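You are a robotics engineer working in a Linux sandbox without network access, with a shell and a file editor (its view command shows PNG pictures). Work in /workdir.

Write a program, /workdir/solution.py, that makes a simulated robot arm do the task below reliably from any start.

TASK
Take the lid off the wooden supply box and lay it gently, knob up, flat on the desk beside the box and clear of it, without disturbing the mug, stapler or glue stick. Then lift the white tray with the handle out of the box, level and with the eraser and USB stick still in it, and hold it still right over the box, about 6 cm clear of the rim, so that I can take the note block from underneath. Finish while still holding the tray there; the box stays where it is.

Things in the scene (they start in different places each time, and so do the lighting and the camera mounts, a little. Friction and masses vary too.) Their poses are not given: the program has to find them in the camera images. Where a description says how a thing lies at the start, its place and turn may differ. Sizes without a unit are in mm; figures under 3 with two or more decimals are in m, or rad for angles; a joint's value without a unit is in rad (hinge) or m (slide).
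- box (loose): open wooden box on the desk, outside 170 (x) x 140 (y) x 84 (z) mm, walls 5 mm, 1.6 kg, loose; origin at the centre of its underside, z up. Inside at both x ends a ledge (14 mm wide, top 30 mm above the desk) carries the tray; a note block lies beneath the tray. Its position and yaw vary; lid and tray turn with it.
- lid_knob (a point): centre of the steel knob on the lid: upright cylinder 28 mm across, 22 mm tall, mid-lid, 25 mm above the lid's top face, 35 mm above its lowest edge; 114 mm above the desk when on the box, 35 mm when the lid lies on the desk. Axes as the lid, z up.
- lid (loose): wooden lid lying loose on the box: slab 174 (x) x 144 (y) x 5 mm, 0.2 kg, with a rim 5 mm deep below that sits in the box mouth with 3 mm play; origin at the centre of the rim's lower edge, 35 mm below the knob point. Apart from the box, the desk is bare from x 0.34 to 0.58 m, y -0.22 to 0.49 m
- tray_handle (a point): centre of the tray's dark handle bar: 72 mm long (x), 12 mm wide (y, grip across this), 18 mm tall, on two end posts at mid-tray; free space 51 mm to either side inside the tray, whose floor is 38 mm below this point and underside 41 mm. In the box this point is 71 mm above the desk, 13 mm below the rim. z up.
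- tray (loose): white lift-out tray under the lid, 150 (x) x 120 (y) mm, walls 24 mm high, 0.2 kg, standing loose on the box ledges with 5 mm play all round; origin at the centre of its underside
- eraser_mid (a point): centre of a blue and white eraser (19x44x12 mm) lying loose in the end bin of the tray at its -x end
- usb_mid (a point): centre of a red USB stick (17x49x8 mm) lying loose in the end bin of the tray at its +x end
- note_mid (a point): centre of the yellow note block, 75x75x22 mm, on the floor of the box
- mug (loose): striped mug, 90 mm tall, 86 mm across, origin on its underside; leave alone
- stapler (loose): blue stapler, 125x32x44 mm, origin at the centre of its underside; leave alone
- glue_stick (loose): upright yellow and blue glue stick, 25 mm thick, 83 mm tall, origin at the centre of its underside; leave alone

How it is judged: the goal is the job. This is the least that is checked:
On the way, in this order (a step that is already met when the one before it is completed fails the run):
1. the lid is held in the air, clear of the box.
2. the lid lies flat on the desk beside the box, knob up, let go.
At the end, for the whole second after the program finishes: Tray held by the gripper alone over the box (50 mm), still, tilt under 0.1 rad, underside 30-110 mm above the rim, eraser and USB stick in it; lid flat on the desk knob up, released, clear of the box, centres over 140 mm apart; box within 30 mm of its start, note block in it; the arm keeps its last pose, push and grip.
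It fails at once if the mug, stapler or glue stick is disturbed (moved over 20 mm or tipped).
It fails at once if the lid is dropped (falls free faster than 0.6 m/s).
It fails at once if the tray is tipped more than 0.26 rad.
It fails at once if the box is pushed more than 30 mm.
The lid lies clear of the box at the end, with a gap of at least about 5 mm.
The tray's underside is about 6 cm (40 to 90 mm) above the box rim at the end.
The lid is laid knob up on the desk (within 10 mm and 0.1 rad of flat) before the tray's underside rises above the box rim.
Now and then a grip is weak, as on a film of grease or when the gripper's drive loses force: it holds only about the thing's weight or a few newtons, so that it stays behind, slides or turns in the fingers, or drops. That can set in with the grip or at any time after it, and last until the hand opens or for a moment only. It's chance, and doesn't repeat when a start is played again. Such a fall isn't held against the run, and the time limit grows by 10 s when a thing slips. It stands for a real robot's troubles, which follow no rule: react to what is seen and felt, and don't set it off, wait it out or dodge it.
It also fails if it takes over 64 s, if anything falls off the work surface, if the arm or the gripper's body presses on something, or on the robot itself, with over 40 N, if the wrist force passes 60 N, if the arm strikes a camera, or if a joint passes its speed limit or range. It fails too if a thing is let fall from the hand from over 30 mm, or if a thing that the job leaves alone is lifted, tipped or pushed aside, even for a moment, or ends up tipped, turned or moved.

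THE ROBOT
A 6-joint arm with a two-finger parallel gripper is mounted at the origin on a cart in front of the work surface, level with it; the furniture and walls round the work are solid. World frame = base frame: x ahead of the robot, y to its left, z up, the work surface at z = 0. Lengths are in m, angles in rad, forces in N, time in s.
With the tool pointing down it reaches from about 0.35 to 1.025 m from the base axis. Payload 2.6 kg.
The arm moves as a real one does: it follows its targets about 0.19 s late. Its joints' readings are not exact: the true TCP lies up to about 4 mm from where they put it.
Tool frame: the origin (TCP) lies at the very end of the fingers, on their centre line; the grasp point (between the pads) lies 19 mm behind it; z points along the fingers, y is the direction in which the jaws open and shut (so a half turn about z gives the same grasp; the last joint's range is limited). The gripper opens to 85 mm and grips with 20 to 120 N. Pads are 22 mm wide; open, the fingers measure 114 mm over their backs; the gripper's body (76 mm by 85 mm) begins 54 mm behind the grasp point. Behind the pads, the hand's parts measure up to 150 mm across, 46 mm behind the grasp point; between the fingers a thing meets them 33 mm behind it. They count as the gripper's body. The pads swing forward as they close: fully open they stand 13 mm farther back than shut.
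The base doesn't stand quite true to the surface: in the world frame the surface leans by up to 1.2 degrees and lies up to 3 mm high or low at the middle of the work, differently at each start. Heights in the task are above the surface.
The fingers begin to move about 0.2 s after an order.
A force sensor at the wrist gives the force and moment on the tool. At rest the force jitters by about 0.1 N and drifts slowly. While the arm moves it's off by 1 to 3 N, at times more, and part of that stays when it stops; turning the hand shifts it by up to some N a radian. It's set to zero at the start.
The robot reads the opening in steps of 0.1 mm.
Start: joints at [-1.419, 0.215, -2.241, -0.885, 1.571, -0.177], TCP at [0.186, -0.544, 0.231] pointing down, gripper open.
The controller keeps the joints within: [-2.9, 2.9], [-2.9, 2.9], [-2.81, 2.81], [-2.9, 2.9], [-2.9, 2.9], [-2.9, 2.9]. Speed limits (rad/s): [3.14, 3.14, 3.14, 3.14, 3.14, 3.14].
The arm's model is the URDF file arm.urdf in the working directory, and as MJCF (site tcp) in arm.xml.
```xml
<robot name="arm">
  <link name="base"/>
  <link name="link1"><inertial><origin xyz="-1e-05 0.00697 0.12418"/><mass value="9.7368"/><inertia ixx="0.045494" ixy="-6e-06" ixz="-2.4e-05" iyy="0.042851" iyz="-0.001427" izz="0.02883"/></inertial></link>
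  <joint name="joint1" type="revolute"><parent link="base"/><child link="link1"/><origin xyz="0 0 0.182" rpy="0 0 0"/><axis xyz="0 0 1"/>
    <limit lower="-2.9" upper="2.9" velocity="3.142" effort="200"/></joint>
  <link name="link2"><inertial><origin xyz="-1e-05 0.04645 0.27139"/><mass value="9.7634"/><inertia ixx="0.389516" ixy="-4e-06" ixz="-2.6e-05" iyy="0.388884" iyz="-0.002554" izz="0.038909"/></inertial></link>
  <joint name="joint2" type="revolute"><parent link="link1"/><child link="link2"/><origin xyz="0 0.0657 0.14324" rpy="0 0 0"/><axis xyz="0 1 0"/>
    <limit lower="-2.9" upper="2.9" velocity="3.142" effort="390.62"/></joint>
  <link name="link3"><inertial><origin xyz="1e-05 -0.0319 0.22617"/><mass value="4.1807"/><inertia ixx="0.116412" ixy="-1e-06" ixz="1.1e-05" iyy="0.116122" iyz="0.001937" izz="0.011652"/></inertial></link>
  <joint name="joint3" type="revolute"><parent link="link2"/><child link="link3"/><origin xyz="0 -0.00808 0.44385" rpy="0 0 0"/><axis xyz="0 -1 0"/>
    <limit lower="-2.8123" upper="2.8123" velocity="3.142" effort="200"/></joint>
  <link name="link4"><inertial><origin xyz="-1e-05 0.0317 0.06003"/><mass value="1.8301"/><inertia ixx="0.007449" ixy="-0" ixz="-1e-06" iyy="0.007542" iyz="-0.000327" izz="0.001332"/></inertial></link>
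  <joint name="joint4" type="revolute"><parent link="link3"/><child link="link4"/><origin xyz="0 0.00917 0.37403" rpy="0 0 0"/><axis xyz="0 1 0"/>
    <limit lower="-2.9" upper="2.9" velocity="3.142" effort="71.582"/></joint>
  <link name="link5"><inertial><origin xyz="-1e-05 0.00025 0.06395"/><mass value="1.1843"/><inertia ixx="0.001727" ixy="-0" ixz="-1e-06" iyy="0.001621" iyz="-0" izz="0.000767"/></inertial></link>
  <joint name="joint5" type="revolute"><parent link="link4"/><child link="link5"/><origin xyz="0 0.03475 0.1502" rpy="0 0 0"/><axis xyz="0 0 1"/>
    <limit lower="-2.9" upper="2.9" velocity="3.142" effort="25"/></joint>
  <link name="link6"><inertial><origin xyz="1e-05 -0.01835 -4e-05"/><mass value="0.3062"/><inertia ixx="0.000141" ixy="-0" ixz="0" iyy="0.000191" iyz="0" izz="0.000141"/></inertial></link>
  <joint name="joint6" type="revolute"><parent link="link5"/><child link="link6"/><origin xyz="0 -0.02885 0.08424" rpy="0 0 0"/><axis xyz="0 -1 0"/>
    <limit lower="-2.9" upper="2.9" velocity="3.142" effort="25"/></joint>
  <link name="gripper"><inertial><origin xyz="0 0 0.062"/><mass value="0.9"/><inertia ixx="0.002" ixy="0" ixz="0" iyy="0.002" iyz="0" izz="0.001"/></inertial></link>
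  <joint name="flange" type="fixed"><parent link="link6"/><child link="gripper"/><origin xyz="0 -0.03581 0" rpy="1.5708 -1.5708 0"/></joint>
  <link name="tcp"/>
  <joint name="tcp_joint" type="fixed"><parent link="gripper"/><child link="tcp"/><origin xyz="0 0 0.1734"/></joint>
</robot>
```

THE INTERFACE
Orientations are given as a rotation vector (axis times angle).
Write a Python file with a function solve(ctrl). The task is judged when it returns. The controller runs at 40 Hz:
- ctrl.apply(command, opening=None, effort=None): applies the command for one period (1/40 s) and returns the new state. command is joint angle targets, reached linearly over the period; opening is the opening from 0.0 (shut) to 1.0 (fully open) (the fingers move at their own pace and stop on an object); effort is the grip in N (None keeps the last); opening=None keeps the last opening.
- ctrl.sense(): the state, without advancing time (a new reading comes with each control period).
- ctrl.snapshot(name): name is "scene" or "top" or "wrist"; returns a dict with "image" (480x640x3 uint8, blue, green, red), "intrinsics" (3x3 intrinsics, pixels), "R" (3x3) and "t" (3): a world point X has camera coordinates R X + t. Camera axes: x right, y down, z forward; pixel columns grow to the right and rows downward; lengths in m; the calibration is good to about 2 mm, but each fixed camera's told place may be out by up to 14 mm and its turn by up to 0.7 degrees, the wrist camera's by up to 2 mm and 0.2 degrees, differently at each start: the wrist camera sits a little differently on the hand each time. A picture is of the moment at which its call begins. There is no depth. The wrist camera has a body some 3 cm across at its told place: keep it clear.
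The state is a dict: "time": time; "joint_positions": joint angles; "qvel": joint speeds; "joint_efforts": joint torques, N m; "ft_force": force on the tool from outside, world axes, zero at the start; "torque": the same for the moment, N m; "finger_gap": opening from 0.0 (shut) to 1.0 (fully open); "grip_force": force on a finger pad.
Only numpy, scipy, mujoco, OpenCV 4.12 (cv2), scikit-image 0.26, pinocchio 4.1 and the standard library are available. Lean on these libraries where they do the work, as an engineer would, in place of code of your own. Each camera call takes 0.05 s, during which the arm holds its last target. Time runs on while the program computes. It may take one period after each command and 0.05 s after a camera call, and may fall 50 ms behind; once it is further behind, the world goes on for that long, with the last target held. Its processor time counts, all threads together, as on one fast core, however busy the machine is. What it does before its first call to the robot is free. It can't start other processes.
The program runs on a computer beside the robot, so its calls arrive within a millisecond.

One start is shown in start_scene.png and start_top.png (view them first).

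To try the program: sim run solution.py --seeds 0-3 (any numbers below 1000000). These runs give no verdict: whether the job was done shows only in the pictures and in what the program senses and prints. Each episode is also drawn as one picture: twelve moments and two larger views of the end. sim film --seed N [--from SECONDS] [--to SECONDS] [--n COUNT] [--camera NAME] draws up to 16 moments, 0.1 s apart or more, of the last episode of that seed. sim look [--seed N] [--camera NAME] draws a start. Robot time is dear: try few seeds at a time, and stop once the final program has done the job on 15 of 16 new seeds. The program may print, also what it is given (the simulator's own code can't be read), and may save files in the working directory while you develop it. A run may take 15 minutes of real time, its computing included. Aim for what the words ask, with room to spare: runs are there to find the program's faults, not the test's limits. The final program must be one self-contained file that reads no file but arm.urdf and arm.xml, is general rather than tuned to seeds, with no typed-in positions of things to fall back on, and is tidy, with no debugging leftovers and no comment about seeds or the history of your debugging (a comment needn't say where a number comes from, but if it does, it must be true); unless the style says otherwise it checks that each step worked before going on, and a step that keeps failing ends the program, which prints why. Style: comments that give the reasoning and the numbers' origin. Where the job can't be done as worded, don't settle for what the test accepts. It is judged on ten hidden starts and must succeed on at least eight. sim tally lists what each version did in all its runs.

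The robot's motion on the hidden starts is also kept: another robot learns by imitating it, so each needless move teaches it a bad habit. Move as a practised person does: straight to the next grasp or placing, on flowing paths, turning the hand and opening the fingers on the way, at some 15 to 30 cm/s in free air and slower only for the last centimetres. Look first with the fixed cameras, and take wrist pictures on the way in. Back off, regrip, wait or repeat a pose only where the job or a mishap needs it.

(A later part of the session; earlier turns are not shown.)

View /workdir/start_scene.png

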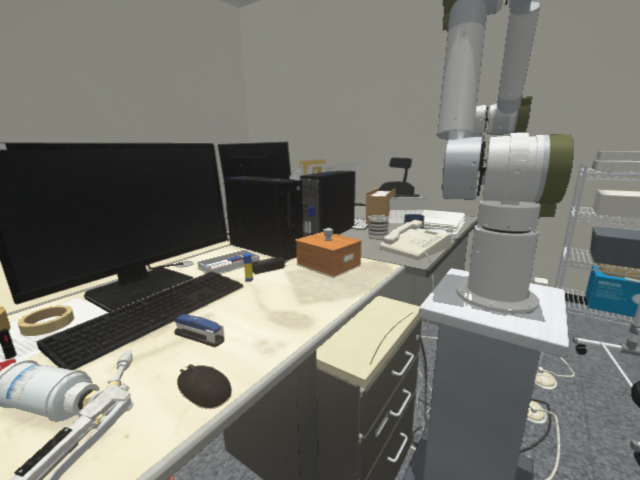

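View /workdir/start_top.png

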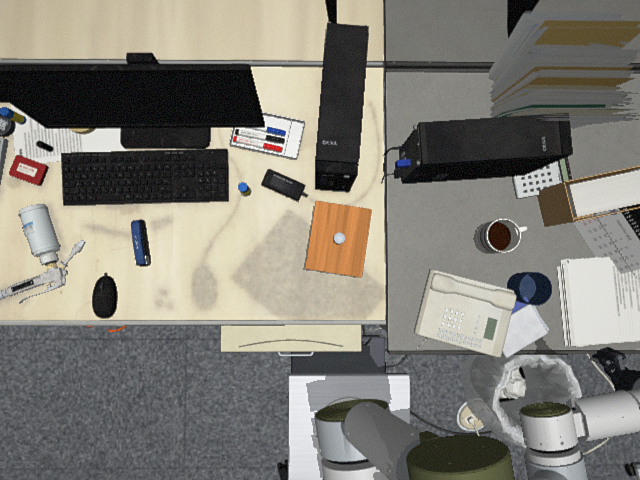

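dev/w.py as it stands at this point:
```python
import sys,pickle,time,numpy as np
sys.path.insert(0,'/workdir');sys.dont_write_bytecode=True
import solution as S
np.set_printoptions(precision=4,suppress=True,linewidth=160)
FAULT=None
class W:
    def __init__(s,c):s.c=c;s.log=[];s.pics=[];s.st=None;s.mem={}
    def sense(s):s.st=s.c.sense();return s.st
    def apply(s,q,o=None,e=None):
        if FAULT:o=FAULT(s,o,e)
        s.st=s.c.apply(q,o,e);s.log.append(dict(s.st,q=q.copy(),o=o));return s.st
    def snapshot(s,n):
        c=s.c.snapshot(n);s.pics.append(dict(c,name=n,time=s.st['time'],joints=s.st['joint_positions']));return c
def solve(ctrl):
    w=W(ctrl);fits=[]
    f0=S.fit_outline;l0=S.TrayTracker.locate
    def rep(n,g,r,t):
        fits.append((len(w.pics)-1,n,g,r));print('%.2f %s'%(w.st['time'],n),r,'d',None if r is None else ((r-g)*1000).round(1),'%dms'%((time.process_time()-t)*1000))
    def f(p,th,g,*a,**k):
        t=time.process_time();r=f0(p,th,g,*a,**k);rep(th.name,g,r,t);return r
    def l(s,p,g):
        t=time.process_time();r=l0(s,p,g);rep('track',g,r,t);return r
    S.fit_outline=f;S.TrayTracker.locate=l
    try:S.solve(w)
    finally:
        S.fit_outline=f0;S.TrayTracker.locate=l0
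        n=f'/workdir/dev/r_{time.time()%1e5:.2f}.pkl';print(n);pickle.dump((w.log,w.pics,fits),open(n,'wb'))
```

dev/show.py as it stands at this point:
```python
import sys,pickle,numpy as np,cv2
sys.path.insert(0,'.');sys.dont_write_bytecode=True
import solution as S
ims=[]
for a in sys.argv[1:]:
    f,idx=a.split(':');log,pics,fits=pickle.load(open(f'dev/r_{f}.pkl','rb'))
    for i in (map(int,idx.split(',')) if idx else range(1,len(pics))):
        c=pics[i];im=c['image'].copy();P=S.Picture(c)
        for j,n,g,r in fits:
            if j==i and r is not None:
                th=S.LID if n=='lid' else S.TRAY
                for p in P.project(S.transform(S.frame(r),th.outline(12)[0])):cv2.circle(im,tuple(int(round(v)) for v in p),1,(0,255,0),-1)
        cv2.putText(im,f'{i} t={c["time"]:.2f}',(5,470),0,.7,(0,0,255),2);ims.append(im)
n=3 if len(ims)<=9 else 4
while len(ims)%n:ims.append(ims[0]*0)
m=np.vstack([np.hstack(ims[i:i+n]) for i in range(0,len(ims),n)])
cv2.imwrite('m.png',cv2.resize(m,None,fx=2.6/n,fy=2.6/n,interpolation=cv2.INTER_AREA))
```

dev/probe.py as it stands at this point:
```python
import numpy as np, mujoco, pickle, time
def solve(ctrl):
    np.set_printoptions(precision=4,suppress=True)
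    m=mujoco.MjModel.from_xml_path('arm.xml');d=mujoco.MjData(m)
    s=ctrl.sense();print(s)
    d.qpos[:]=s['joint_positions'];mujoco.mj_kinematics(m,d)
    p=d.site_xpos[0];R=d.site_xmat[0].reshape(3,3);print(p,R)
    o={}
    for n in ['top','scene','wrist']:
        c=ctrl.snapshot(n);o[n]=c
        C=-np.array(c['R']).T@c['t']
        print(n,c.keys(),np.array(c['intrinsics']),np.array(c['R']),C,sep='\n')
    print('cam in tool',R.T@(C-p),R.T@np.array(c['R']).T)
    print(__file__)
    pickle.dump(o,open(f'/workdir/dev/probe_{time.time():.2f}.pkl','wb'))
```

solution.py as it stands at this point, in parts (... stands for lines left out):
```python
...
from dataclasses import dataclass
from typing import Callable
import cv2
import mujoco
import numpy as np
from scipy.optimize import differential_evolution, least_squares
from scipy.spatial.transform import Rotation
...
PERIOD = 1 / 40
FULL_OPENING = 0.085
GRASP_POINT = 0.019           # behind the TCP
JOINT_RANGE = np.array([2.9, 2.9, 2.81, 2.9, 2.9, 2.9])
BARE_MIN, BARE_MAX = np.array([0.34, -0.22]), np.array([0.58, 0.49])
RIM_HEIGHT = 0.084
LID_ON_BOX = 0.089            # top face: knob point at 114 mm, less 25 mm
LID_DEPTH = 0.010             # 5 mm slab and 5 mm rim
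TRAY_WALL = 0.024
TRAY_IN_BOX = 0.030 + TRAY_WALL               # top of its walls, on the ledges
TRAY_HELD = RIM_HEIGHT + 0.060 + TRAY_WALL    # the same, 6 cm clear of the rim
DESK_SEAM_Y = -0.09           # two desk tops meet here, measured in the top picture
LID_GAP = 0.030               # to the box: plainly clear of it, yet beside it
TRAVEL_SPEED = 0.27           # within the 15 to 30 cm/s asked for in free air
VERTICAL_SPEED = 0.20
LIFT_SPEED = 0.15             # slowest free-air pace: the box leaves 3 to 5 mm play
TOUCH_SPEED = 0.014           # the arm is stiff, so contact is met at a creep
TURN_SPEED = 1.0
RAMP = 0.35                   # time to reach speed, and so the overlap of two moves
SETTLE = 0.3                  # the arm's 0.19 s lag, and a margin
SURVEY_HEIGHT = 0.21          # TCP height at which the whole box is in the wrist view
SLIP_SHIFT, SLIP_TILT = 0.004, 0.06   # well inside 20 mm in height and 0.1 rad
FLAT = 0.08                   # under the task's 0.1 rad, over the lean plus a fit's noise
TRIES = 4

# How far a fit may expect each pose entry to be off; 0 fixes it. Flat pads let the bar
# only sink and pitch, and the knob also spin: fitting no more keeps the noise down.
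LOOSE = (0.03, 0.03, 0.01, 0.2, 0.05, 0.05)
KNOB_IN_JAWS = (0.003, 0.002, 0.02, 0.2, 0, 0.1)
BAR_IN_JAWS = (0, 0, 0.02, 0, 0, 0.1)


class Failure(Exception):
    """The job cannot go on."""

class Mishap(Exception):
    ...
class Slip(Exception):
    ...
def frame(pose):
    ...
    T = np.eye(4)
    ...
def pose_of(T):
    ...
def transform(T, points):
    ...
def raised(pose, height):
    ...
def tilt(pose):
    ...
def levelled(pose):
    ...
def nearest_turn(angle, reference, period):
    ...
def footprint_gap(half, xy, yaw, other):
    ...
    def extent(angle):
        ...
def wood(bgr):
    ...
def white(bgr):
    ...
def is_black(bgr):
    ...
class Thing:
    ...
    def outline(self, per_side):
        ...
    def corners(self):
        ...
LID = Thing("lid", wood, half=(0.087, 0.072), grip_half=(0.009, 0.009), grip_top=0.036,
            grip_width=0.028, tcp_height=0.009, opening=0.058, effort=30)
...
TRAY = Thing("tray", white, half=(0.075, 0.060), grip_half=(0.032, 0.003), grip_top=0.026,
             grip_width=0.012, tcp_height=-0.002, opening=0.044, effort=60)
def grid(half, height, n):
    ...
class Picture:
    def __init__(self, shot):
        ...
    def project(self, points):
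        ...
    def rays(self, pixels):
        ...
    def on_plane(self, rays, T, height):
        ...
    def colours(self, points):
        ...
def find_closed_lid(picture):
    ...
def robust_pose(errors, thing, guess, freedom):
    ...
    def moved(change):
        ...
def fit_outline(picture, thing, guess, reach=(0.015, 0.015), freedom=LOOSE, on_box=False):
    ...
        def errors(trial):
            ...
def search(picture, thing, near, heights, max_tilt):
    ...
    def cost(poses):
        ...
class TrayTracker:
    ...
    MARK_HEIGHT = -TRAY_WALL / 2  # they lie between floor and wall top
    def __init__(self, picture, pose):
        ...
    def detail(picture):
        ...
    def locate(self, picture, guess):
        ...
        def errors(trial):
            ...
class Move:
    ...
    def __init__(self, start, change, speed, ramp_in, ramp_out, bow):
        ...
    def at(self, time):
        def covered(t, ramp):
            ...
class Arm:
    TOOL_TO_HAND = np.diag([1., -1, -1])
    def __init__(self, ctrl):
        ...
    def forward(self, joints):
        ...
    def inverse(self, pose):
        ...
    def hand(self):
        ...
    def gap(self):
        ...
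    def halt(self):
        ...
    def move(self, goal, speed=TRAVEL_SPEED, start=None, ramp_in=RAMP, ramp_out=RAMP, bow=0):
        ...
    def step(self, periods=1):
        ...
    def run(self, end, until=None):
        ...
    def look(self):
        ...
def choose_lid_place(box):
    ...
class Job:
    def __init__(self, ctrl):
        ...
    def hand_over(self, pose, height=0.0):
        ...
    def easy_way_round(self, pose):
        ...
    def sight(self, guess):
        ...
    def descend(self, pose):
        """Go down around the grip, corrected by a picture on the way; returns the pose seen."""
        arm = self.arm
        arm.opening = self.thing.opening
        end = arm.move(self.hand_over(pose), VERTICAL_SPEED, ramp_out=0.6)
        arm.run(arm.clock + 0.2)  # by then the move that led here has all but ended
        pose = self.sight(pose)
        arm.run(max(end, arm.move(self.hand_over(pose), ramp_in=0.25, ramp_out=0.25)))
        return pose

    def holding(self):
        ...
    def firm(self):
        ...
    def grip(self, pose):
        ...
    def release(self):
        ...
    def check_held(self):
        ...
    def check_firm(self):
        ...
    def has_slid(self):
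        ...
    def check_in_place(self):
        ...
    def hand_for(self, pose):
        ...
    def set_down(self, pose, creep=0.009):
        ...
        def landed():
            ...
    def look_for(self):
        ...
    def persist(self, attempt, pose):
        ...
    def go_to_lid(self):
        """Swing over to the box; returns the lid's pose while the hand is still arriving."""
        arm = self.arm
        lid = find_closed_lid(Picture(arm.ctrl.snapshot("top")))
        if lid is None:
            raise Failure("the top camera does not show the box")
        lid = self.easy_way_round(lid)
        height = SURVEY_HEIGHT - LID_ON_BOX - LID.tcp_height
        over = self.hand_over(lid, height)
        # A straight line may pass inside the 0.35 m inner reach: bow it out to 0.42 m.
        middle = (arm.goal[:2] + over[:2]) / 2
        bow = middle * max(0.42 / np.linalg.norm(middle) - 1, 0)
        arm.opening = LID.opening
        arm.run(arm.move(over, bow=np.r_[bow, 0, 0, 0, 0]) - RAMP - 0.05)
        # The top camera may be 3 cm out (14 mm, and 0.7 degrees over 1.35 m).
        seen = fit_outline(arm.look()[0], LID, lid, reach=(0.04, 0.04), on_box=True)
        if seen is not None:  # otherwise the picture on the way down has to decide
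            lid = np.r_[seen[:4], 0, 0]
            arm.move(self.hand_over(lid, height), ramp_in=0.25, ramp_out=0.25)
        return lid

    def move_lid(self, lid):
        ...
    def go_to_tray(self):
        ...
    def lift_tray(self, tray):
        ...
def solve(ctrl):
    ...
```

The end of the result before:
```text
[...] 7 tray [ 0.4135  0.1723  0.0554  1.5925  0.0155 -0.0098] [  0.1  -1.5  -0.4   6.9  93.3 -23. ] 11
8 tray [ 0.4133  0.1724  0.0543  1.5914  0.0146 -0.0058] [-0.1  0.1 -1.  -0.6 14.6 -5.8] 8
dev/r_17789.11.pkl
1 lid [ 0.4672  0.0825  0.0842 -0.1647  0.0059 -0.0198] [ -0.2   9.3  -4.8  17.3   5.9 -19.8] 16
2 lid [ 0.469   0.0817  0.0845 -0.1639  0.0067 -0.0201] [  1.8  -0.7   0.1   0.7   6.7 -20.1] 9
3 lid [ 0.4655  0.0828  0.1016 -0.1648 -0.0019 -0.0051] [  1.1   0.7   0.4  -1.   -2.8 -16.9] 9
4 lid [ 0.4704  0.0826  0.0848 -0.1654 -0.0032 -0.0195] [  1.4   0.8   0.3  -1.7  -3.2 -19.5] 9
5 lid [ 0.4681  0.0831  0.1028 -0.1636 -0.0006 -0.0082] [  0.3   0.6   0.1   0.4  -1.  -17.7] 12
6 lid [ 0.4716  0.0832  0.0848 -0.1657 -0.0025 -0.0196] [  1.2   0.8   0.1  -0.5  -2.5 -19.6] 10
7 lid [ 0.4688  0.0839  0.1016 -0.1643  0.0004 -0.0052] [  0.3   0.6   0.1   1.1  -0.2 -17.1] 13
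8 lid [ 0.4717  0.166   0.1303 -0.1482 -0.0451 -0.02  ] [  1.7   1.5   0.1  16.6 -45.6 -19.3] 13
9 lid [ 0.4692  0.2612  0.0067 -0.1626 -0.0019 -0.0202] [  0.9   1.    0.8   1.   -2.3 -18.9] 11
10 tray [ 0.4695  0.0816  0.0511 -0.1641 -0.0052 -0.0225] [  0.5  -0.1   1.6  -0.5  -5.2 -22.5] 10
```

```bash
cd /workdir; python3 - <<'E'
s=open('solution.py').read()
def rep(a,b):
    global s
    assert s.count(a)==1,a
    s=s.replace(a,b)
rep("arm.clock + 0.2)  # by","arm.clock + 0.27)  # by")
rep("KNOB_IN_JAWS = (","LEVEL = (0.03, 0.03, 0.003, 0.2, 0, 0)\nKNOB_IN_JAWS = (")
rep("reach=(0.04, 0.04), on_box","(0.04, 0.04), LEVEL, on_box")
open('solution.py','w').write(s)
E
cat > dev/faults.py <<'E'
import sys;sys.path.insert(0,'/workdir/dev');sys.dont_write_bytecode=True
import w
def make(effort,delay,dur,gap,spoof=True):
    ap=w.W.apply
    def apply(s,q,o=None,e=None):
        m=s.mem;t=s.st['time'];on=False
        if o==0 and e==effort and not m.get('done'):
            m.setdefault('t0',t)
            if delay<=t-m['t0']<delay+dur:o=gap/85
            on=max(delay,.45)<=t-m['t0']<delay+dur+.35
        elif 't0' in m:m['done']=1
        st=dict(ap(s,q,o,e))
        if on and spoof:st['grip_force']=effort
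        return st
    w.W.apply=apply
    return w.solve
E
mk(){ printf "import sys;sys.path.insert(0,'/workdir/dev');sys.dont_write_bytecode=True\nimport faults\n_s=faults.make($2)\ndef solve(ctrl):_s(ctrl)\n" > dev/f$1.py; }
mk A 30,0,1.0,29; mk B 30,1.05,0.2,32; mk C 60,0.62,0.12,13; mk D 60,1.4,0.2,15
sim run dev/fA.py --seeds 8; sim run dev/fB.py --seeds 9; sim run dev/fC.py --seeds 11; sim run dev/fD.py --seeds 12
```

```text
seed 8: ran (18.5 s, 0.3 s of it while the program computed)
  peaks (forces smoothed over 0.04 s; joint_speed as a share of its limit): {'wrist_N': 23.88, 'joint_speed': 0.34}
  printed:
    3.50 lid [ 0.4452  0.3445  0.0848 -0.7082  0.      0.    ] d [ 1.2  8.8 -4.2 21.1  0.   0. ] 14ms
    3.88 lid [ 0.4471  0.3428  0.087  -0.7063 -0.0059  0.0088] d [ 1.9 -1.7  2.2  2.  -5.9  8.8] 11ms
    5.62 lid [ 0.4468  0.3419  0.0879 -0.7072 -0.002   0.0057] d [  1.6   0.4 -17.6  -0.6   1.    1.2] 11ms
    the lid has moved in the fingers: putting it back to grip again
    the lid is not between the fingers: looking for it
    7.50 lid [ 0.4503  0.3459  0.0876 -0.7077 -0.0112  0.0068] d [  0.4   0.2   1.8   2.5 -16.5   2.9] 11ms
    8.53 lid [ 0.4505  0.3451  0.0872 -0.7071 -0.0065  0.0082] d [ 0.3 -0.8 -0.4  0.6 -6.5  8.2] 9ms
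    10.12 lid [ 0.4475  0.3449  0.1043 -0.7059  0.0012  0.0101] d [0.1 1.1 0.2 1.2 2.4 2.8] 7ms
    10.85 lid [ 0.4562  0.2254  0.1311 -0.5128  0.0031  0.0085] d [-0.2  1.1  0.3  2.2  2.3  4.1] 8ms
    12.93 lid [ 0.4607  0.125   0.0091 -0.3561 -0.0099  0.0095] d [ 0.3  1.4  1.4  1.4 -9.7 11. ] 11ms
    14.45 tray [ 0.4482  0.342   0.0539 -0.7085 -0.0032  0.0048] d [ 1.1 -0.8  1.9 -2.2 -3.2  4.8] 8ms
    16.23 track [ 0.4494  0.3434  0.0796 -0.708   0.0008 -0.0006] d [ 0.  -0.  -0.1 -0.  -0.7 -0.8] 1ms
    17.20 track [ 0.4464  0.3429  0.1646 -0.7063 -0.0003  0.0021] d [ 0.  -0.   0.   0.  -0.5 -0.6] 2ms
    Done: the lid is on the desk and the tray is held over the box.
    /workdir/dev/r_18079.64.pkl
seed 8 drawn, picture: /workdir/pics/film_11_8.png
1 run
seed 9: ran (17.58 s, 0.33 s of it while the program computed)
  peaks (forces smoothed over 0.04 s; joint_speed as a share of its limit): {'wrist_N': 9.06, 'joint_speed': 0.28}
  printed:
    2.65 lid [ 0.505   0.0483  0.0849 -1.0389  0.      0.    ] d [-14.4  -6.7  -4.1  25.3   0.    0. ] 15ms
    3.02 lid [ 0.5072  0.0448  0.0877 -1.0411 -0.0156  0.0053] d [  2.2  -3.5   2.8  -2.2 -15.6   5.3] 14ms
    4.72 lid [ 0.5022  0.0449  0.1046 -1.0395  0.0025  0.0117] d [-1.3 -0.5  0.1  1.7  1.2  0.7] 9ms
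    the lid is not between the fingers: looking for it
    6.85 lid [ 0.4968  0.0833  0.0981 -1.0467 -0.024  -0.0054] d [  0.5  -1.3   5.5   2.8  -0.8 -35.1] 14ms
    7.91 lid [ 0.4945  0.0839  0.0959 -1.0494 -0.0568 -0.0294] d [ -2.2   0.6  -2.3  -2.7 -56.8 -29.4] 16ms
    9.51 lid [ 0.4895  0.0838  0.1059 -1.0381  0.0007  0.0104] d [-1.3 -0.3 -3.2 12.   0.3  0.2] 10ms
    10.08 lid [ 0.477   0.1619  0.1282 -1.0354  0.0024  0.0044] d [-1.2 -0.3 -3.3 13.1  2.4  1.4] 10ms
    12.03 lid [ 0.4602  0.2606  0.0078 -1.0295 -0.0163  0.0162] d [ -0.    0.2  -2.3  11.5 -17.5  17.1] 13ms
    13.53 tray [ 0.5099  0.0449  0.0546 -1.0402 -0.0044  0.0166] d [ 2.6  0.1  1.9  0.9 -4.4 16.6] 9ms
    15.31 track [ 0.5115  0.0446  0.0805 -1.0405 -0.0037 -0.0021] d [ 0.  -0.1  0.6  0.  -3.8 -2.2] 5ms
    16.28 track [ 0.5067  0.0448  0.1663 -1.0411 -0.0071 -0.0014] d [ 0.1 -0.1  1.2  0.  -7.5 -4.4] 2ms
    Done: the lid is on the desk and the tray is held over the box.
    /workdir/dev/r_18107.87.pkl
seed 9 drawn, picture: /workdir/pics/film_12_9.png
1 run
seed 11: ran (16.72 s)
  peaks (forces smoothed over 0.04 s; joint_speed as a share of its limit): {'wrist_N': 7.6, 'joint_speed': 0.3}
  printed:
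    2.58 lid [ 0.4756  0.0711  0.0771 -0.5958  0.      0.    ] d [ 17.1   4.  -11.9   9.2   0.    0. ] 21ms
    2.95 lid [ 0.4764  0.0664  0.0824 -0.5892 -0.0069  0.0021] d [ 0.8 -4.7  5.3  6.6 -6.9  2.1] 14ms
    4.65 lid [ 0.4727  0.0665  0.1007 -0.593  -0.0046  0.0018] d [ 0.1 -0.4  1.2 -3.5 -5.7 -8.5] 7ms
    5.35 lid [ 0.4671  0.1783  0.1292 -0.3997 -0.0023 -0.0069] d [ 0.2 -0.4  1.2 -1.3 -2.7 -6.4] 7ms
    7.55 lid [ 0.4609  0.2764  0.0031 -0.2431 -0.0207 -0.0055] d [  0.8   0.2   1.9  -2.9 -21.4  -4.9] 13ms
    9.03 tray [ 0.4775  0.062   0.0518 -0.5945  0.     -0.0127] d [  1.1  -4.4   4.4  -5.3   0.  -12.7] 14ms
    10.80 track [ 0.4795  0.0619  0.0717 -0.5946 -0.0037 -0.0047] d [ 0.1 -0.1 -5.3  0.  -3.5 -5.2] 3ms
    the tray has moved in the fingers: putting it back to grip again
    10.90 track [ 0.4796  0.0619  0.0868 -0.5946 -0.0038 -0.0055] d [-0.   0.  -0.  -0.   0.1  0.2] 3ms
    12.68 tray [ 0.4753  0.0631  0.0497 -0.5938 -0.008  -0.0059] d [-2.2  1.1 -2.1  0.7 -8.  -5.9] 10ms
    14.45 track [ 0.4741  0.0641  0.0741 -0.5928 -0.      0.0056] d [ 0.  -0.  -0.1 -0.  -0.1 -0.2] 4ms
    15.43 track [ 0.475   0.0666  0.1598 -0.5893 -0.0006  0.0028] d [ 0.  -0.  -0.   0.  -0.5 -0.8] 2ms
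    Done: the lid is on the desk and the tray is held over the box.
    /workdir/dev/r_18138.09.pkl
seed 11 drawn, picture: /workdir/pics/film_13_11.png
1 run
seed 12: ran (18.82 s, 0.62 s of it while the program computed)
  peaks (forces smoothed over 0.04 s; joint_speed as a share of its limit): {'wrist_N': 9.52, 'joint_speed': 0.36}
  printed:
    3.25 lid [0.4605 0.2513 0.0868 1.5771 0.     0.    ] d [-1.5 -9.9 -2.2 22.5  0.   0. ] 13ms
    3.62 lid [ 0.4618  0.2514  0.0873  1.5789 -0.0142 -0.0142] d [  1.3   0.1   0.5   1.8 -14.2 -14.2] 13ms
    5.33 lid [ 0.4588  0.2493  0.1045  1.5768 -0.0183  0.0088] d [  0.1   0.1  -0.   -0.5 -14.2  -0.1] 7ms
    6.00 lid [ 0.4609  0.1417  0.1303  1.5773 -0.0163  0.0071] d [  0.1   0.    0.   -0.6 -14.1  -0.1] 6ms
    7.97 lid [ 0.4604  0.0428  0.0105  1.5768 -0.0119 -0.0201] d [  0.    0.    1.   -0.6 -10.4 -18.7] 13ms
    9.45 tray [ 0.46    0.2514  0.0546  1.5788 -0.0241 -0.0148] d [ -1.8   0.    2.3  -0.1 -24.1 -14.8] 10ms
    11.22 track [0.4612 0.2519 0.0799 1.5788 0.0035 0.0029] d [0.  0.1 0.4 0.  4.3 0. ] 3ms
    the tray is not between the fingers: looking for it
    13.43 tray [ 0.4607  0.2505  0.0563  1.5822 -0.019  -0.0184] d [  -0.7    2.4   -6.6   -5.3 -107.   -37. ] 15ms
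    14.77 tray [ 0.4611  0.2503  0.0547  1.5816 -0.0131 -0.0165] d [  0.4  -0.2  -1.7  -0.6 -13.1 -16.5] 13ms
    16.54 track [0.4623 0.2508 0.0798 1.5806 0.0026 0.0024] d [-0.   0.1  0.1  0.   3.2  0. ] 6ms
    17.52 track [0.4612 0.2513 0.1653 1.5788 0.0007 0.0029] d [ 0.   0.   0.5 -0.   1.4  0. ] 3ms
    Done: the lid is on the desk and the tray is held over the box.
    /workdir/dev/r_18163.56.pkl
seed 12 drawn, picture: /workdir/pics/film_14_12.png
1 run
```

```bash
cd /workdir; cat > dev/tr.py <<'E'
import sys,pickle,numpy as np
sys.path.insert(0,'.');sys.dont_write_bytecode=True
import solution as S
np.set_printoptions(precision=4,suppress=True,linewidth=160)
log,pics,fits=pickle.load(open(f'dev/r_{sys.argv[1]}.pkl','rb'))
class C:
    sense=lambda s:log[0]
A=S.Arm(C());pp=None
for l in [l for l in log if float(sys.argv[2])<=l['time']<=float(sys.argv[3])][::int(sys.argv[4])]:
    p=S.pose_of(A.forward(l['joint_positions']));v=0 if pp is None else np.linalg.norm(p[:3]-pp[:3])/(l['time']-pt);pp=p;pt=l['time']
    print('%.2f'%pt,p[:4],'v%.3f'%v,'cz%.4f'%A.forward(l['q'])[2,3],l['ft_force'].round(1),round(l['finger_gap']*85,1),round(l['grip_force'],1))
E
python3 dev/tr.py 18079.64 5.3 6.4 1; python3 dev/show.py 18138.09:1,2,6 18107.87:4,5,6
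```

View /workdir/m.png

```text
5.30 [ 0.4472  0.3429  0.0962 -0.7064] v0.000 cz0.1069 [ 1.5 -0.2  0.1] 29.0 0.0
5.33 [ 0.4471  0.3428  0.0962 -0.7065] v0.007 cz0.1100 [1.6 0.  0.1] 29.0 0.0
5.35 [ 0.4467  0.3425  0.0964 -0.7067] v0.022 cz0.1133 [ 1.5  0.2 -1.4] 29.0 0.2
5.38 [ 0.4462  0.3421  0.0971 -0.7068] v0.037 cz0.1167 [ 1.  -0.5 -1.8] 29.0 0.0
5.40 [ 0.4459  0.3418  0.0984 -0.7068] v0.056 cz0.1202 [ 1.  -0.7 -1.6] 29.0 0.0
5.42 [ 0.4457  0.3418  0.1004 -0.7067] v0.080 cz0.1236 [ 1.7 -0.4 -1.3] 29.0 0.2
5.45 [ 0.4456  0.3418  0.1029 -0.7066] v0.101 cz0.1268 [ 1.9  0.2 -1.3] 29.0 0.2
5.47 [ 0.4455  0.3418  0.1058 -0.7066] v0.115 cz0.1297 [ 1.8 -0.2 -1.2] 29.0 0.2
5.50 [ 0.4455  0.3417  0.1088 -0.7066] v0.122 cz0.1324 [ 1.7 -0.1 -0.7] 29.0 0.2
5.53 [ 0.4454  0.3417  0.1119 -0.7066] v0.122 cz0.1347 [ 1.9 -0.4 -0.7] 29.0 0.2
5.55 [ 0.4451  0.3416  0.1149 -0.7065] v0.119 cz0.1381 [ 1.8  0.1 -0.4] 29.0 0.2
5.62 [ 0.4442  0.3411  0.1232 -0.7055] v0.112 cz0.1401 [ 1.3 -0.  -0.3] 29.0 0.1
5.65 [ 0.4443  0.3409  0.126  -0.7048] v0.113 cz0.1232 [ 0.6 -0.7  0. ] 29.0 0.0
5.67 [ 0.4446  0.3408  0.1287 -0.704 ] v0.107 cz0.1232 [ 0.4 -0.5 -0.3] 29.0 0.0
5.70 [ 0.4453  0.3407  0.1311 -0.7035] v0.101 cz0.1232 [ 1.  -1.1  0.7] 29.0 0.0
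5.72 [ 0.4461  0.341   0.1326 -0.7035] v0.068 cz0.1232 [ 1.7 -0.9  4. ] 29.0 0.0
5.75 [ 0.4461  0.3412  0.132  -0.7033] v0.025 cz0.1232 [2.7 0.8 2.6] 29.0 0.0
5.78 [ 0.445   0.3406  0.13   -0.7034] v0.095 cz0.1232 [2.3 0.5 0.5] 29.0 0.0
5.80 [ 0.4438  0.3396  0.1279 -0.7038] v0.104 cz0.1232 [ 0.4 -0.9 -2.1] 29.0 0.0
5.83 [ 0.4436  0.3396  0.1268 -0.7038] v0.045 cz0.1232 [ 0.4 -1.2 -1.9] 26.6 0.0
5.85 [ 0.4443  0.3402  0.1266 -0.7035] v0.040 cz0.1232 [ 1.7  0.2 -0.2] 23.1 0.0
5.88 [ 0.445   0.3405  0.1266 -0.7035] v0.029 cz0.1232 [1.9 0.5 0.8] 19.5 0.0
5.90 [ 0.4451  0.3403  0.1262 -0.7038] v0.017 cz0.1266 [ 2.1 -0.4  0.9] 15.8 0.3
5.92 [ 0.4455  0.3406  0.1262 -0.7038] v0.020 cz0.1266 [-2.7 -2.1 14. ] 12.2 8.1
5.95 [ 0.446   0.3409  0.1265 -0.7036] v0.027 cz0.1266 [ 0.6 -1.5  9.5] 8.4 5.1
5.97 [ 0.4461  0.3409  0.1266 -0.7037] v0.006 cz0.1266 [ 0.6 -1.5 10.1] 4.7 6.0
6.00 [ 0.4461  0.3409  0.1267 -0.7037] v0.004 cz0.1266 [ 0.7 -1.4 10.6] 1.3 5.9
6.03 [ 0.4462  0.3409  0.1267 -0.7036] v0.005 cz0.1266 [ 0.7 -1.5  9.9] 0.3 5.5
6.05 [ 0.4462  0.341   0.1267 -0.7036] v0.002 cz0.1266 [ 0.5 -1.7 11.7] 0.1 6.8
6.08 [ 0.4462  0.3409  0.1267 -0.7037] v0.002 cz0.1266 [ 0.4 -1.5 11. ] 0.1 6.4
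6.10 [ 0.4462  0.341   0.1268 -0.7037] v0.003 cz0.1266 [2.1 0.  8.4] 2.5 3.4
6.12 [ 0.4462  0.3411  0.1266 -0.7036] v0.006 cz0.1266 [2.9 0.6 7.1] 6.0 3.0
6.15 [ 0.446   0.341   0.1265 -0.7035] v0.009 cz0.1266 [2.7 0.7 6.8] 9.6 3.0
6.17 [ 0.4458  0.3408  0.1262 -0.7036] v0.016 cz0.1266 [ 1.6 -0.4  5.7] 13.4 2.4
6.20 [ 0.4455  0.3405  0.126  -0.7037] v0.019 cz0.1266 [ 0.5 -1.6  4.6] 17.1 1.9
6.22 [ 0.4453  0.3404  0.1257 -0.7037] v0.016 cz0.1266 [ 0.2 -2.9  4.3] 20.8 2.6
6.25 [ 0.4453  0.3405  0.1256 -0.7037] v0.005 cz0.1266 [ 0.8 -1.2  2.2] 24.5 1.1
6.28 [ 0.4453  0.3405  0.1256 -0.7036] v0.003 cz0.1266 [ 1.7 -0.3  0.4] 28.2 0.0
6.30 [ 0.4451  0.3405  0.1254 -0.7036] v0.010 cz0.1266 [ 1.8 -0.3  0.4] 32.0 0.0
6.33 [ 0.4448  0.3403  0.1252 -0.7036] v0.016 cz0.1266 [1.5 0.1 0.2] 35.7 0.0
6.35 [ 0.4446  0.3402  0.1249 -0.7036] v0.013 cz0.1266 [ 1.5  0.  -0.1] 39.4 0.0
6.38 [ 0.4446  0.3402  0.1248 -0.7036] v0.006 cz0.1266 [ 1.4 -0.1 -0.2] 43.1 0.0
6.40 [ 0.4446  0.3402  0.1248 -0.7037] v0.002 cz0.1268 [ 1.6 -0.3 -0.1] 46.9 0.0
```

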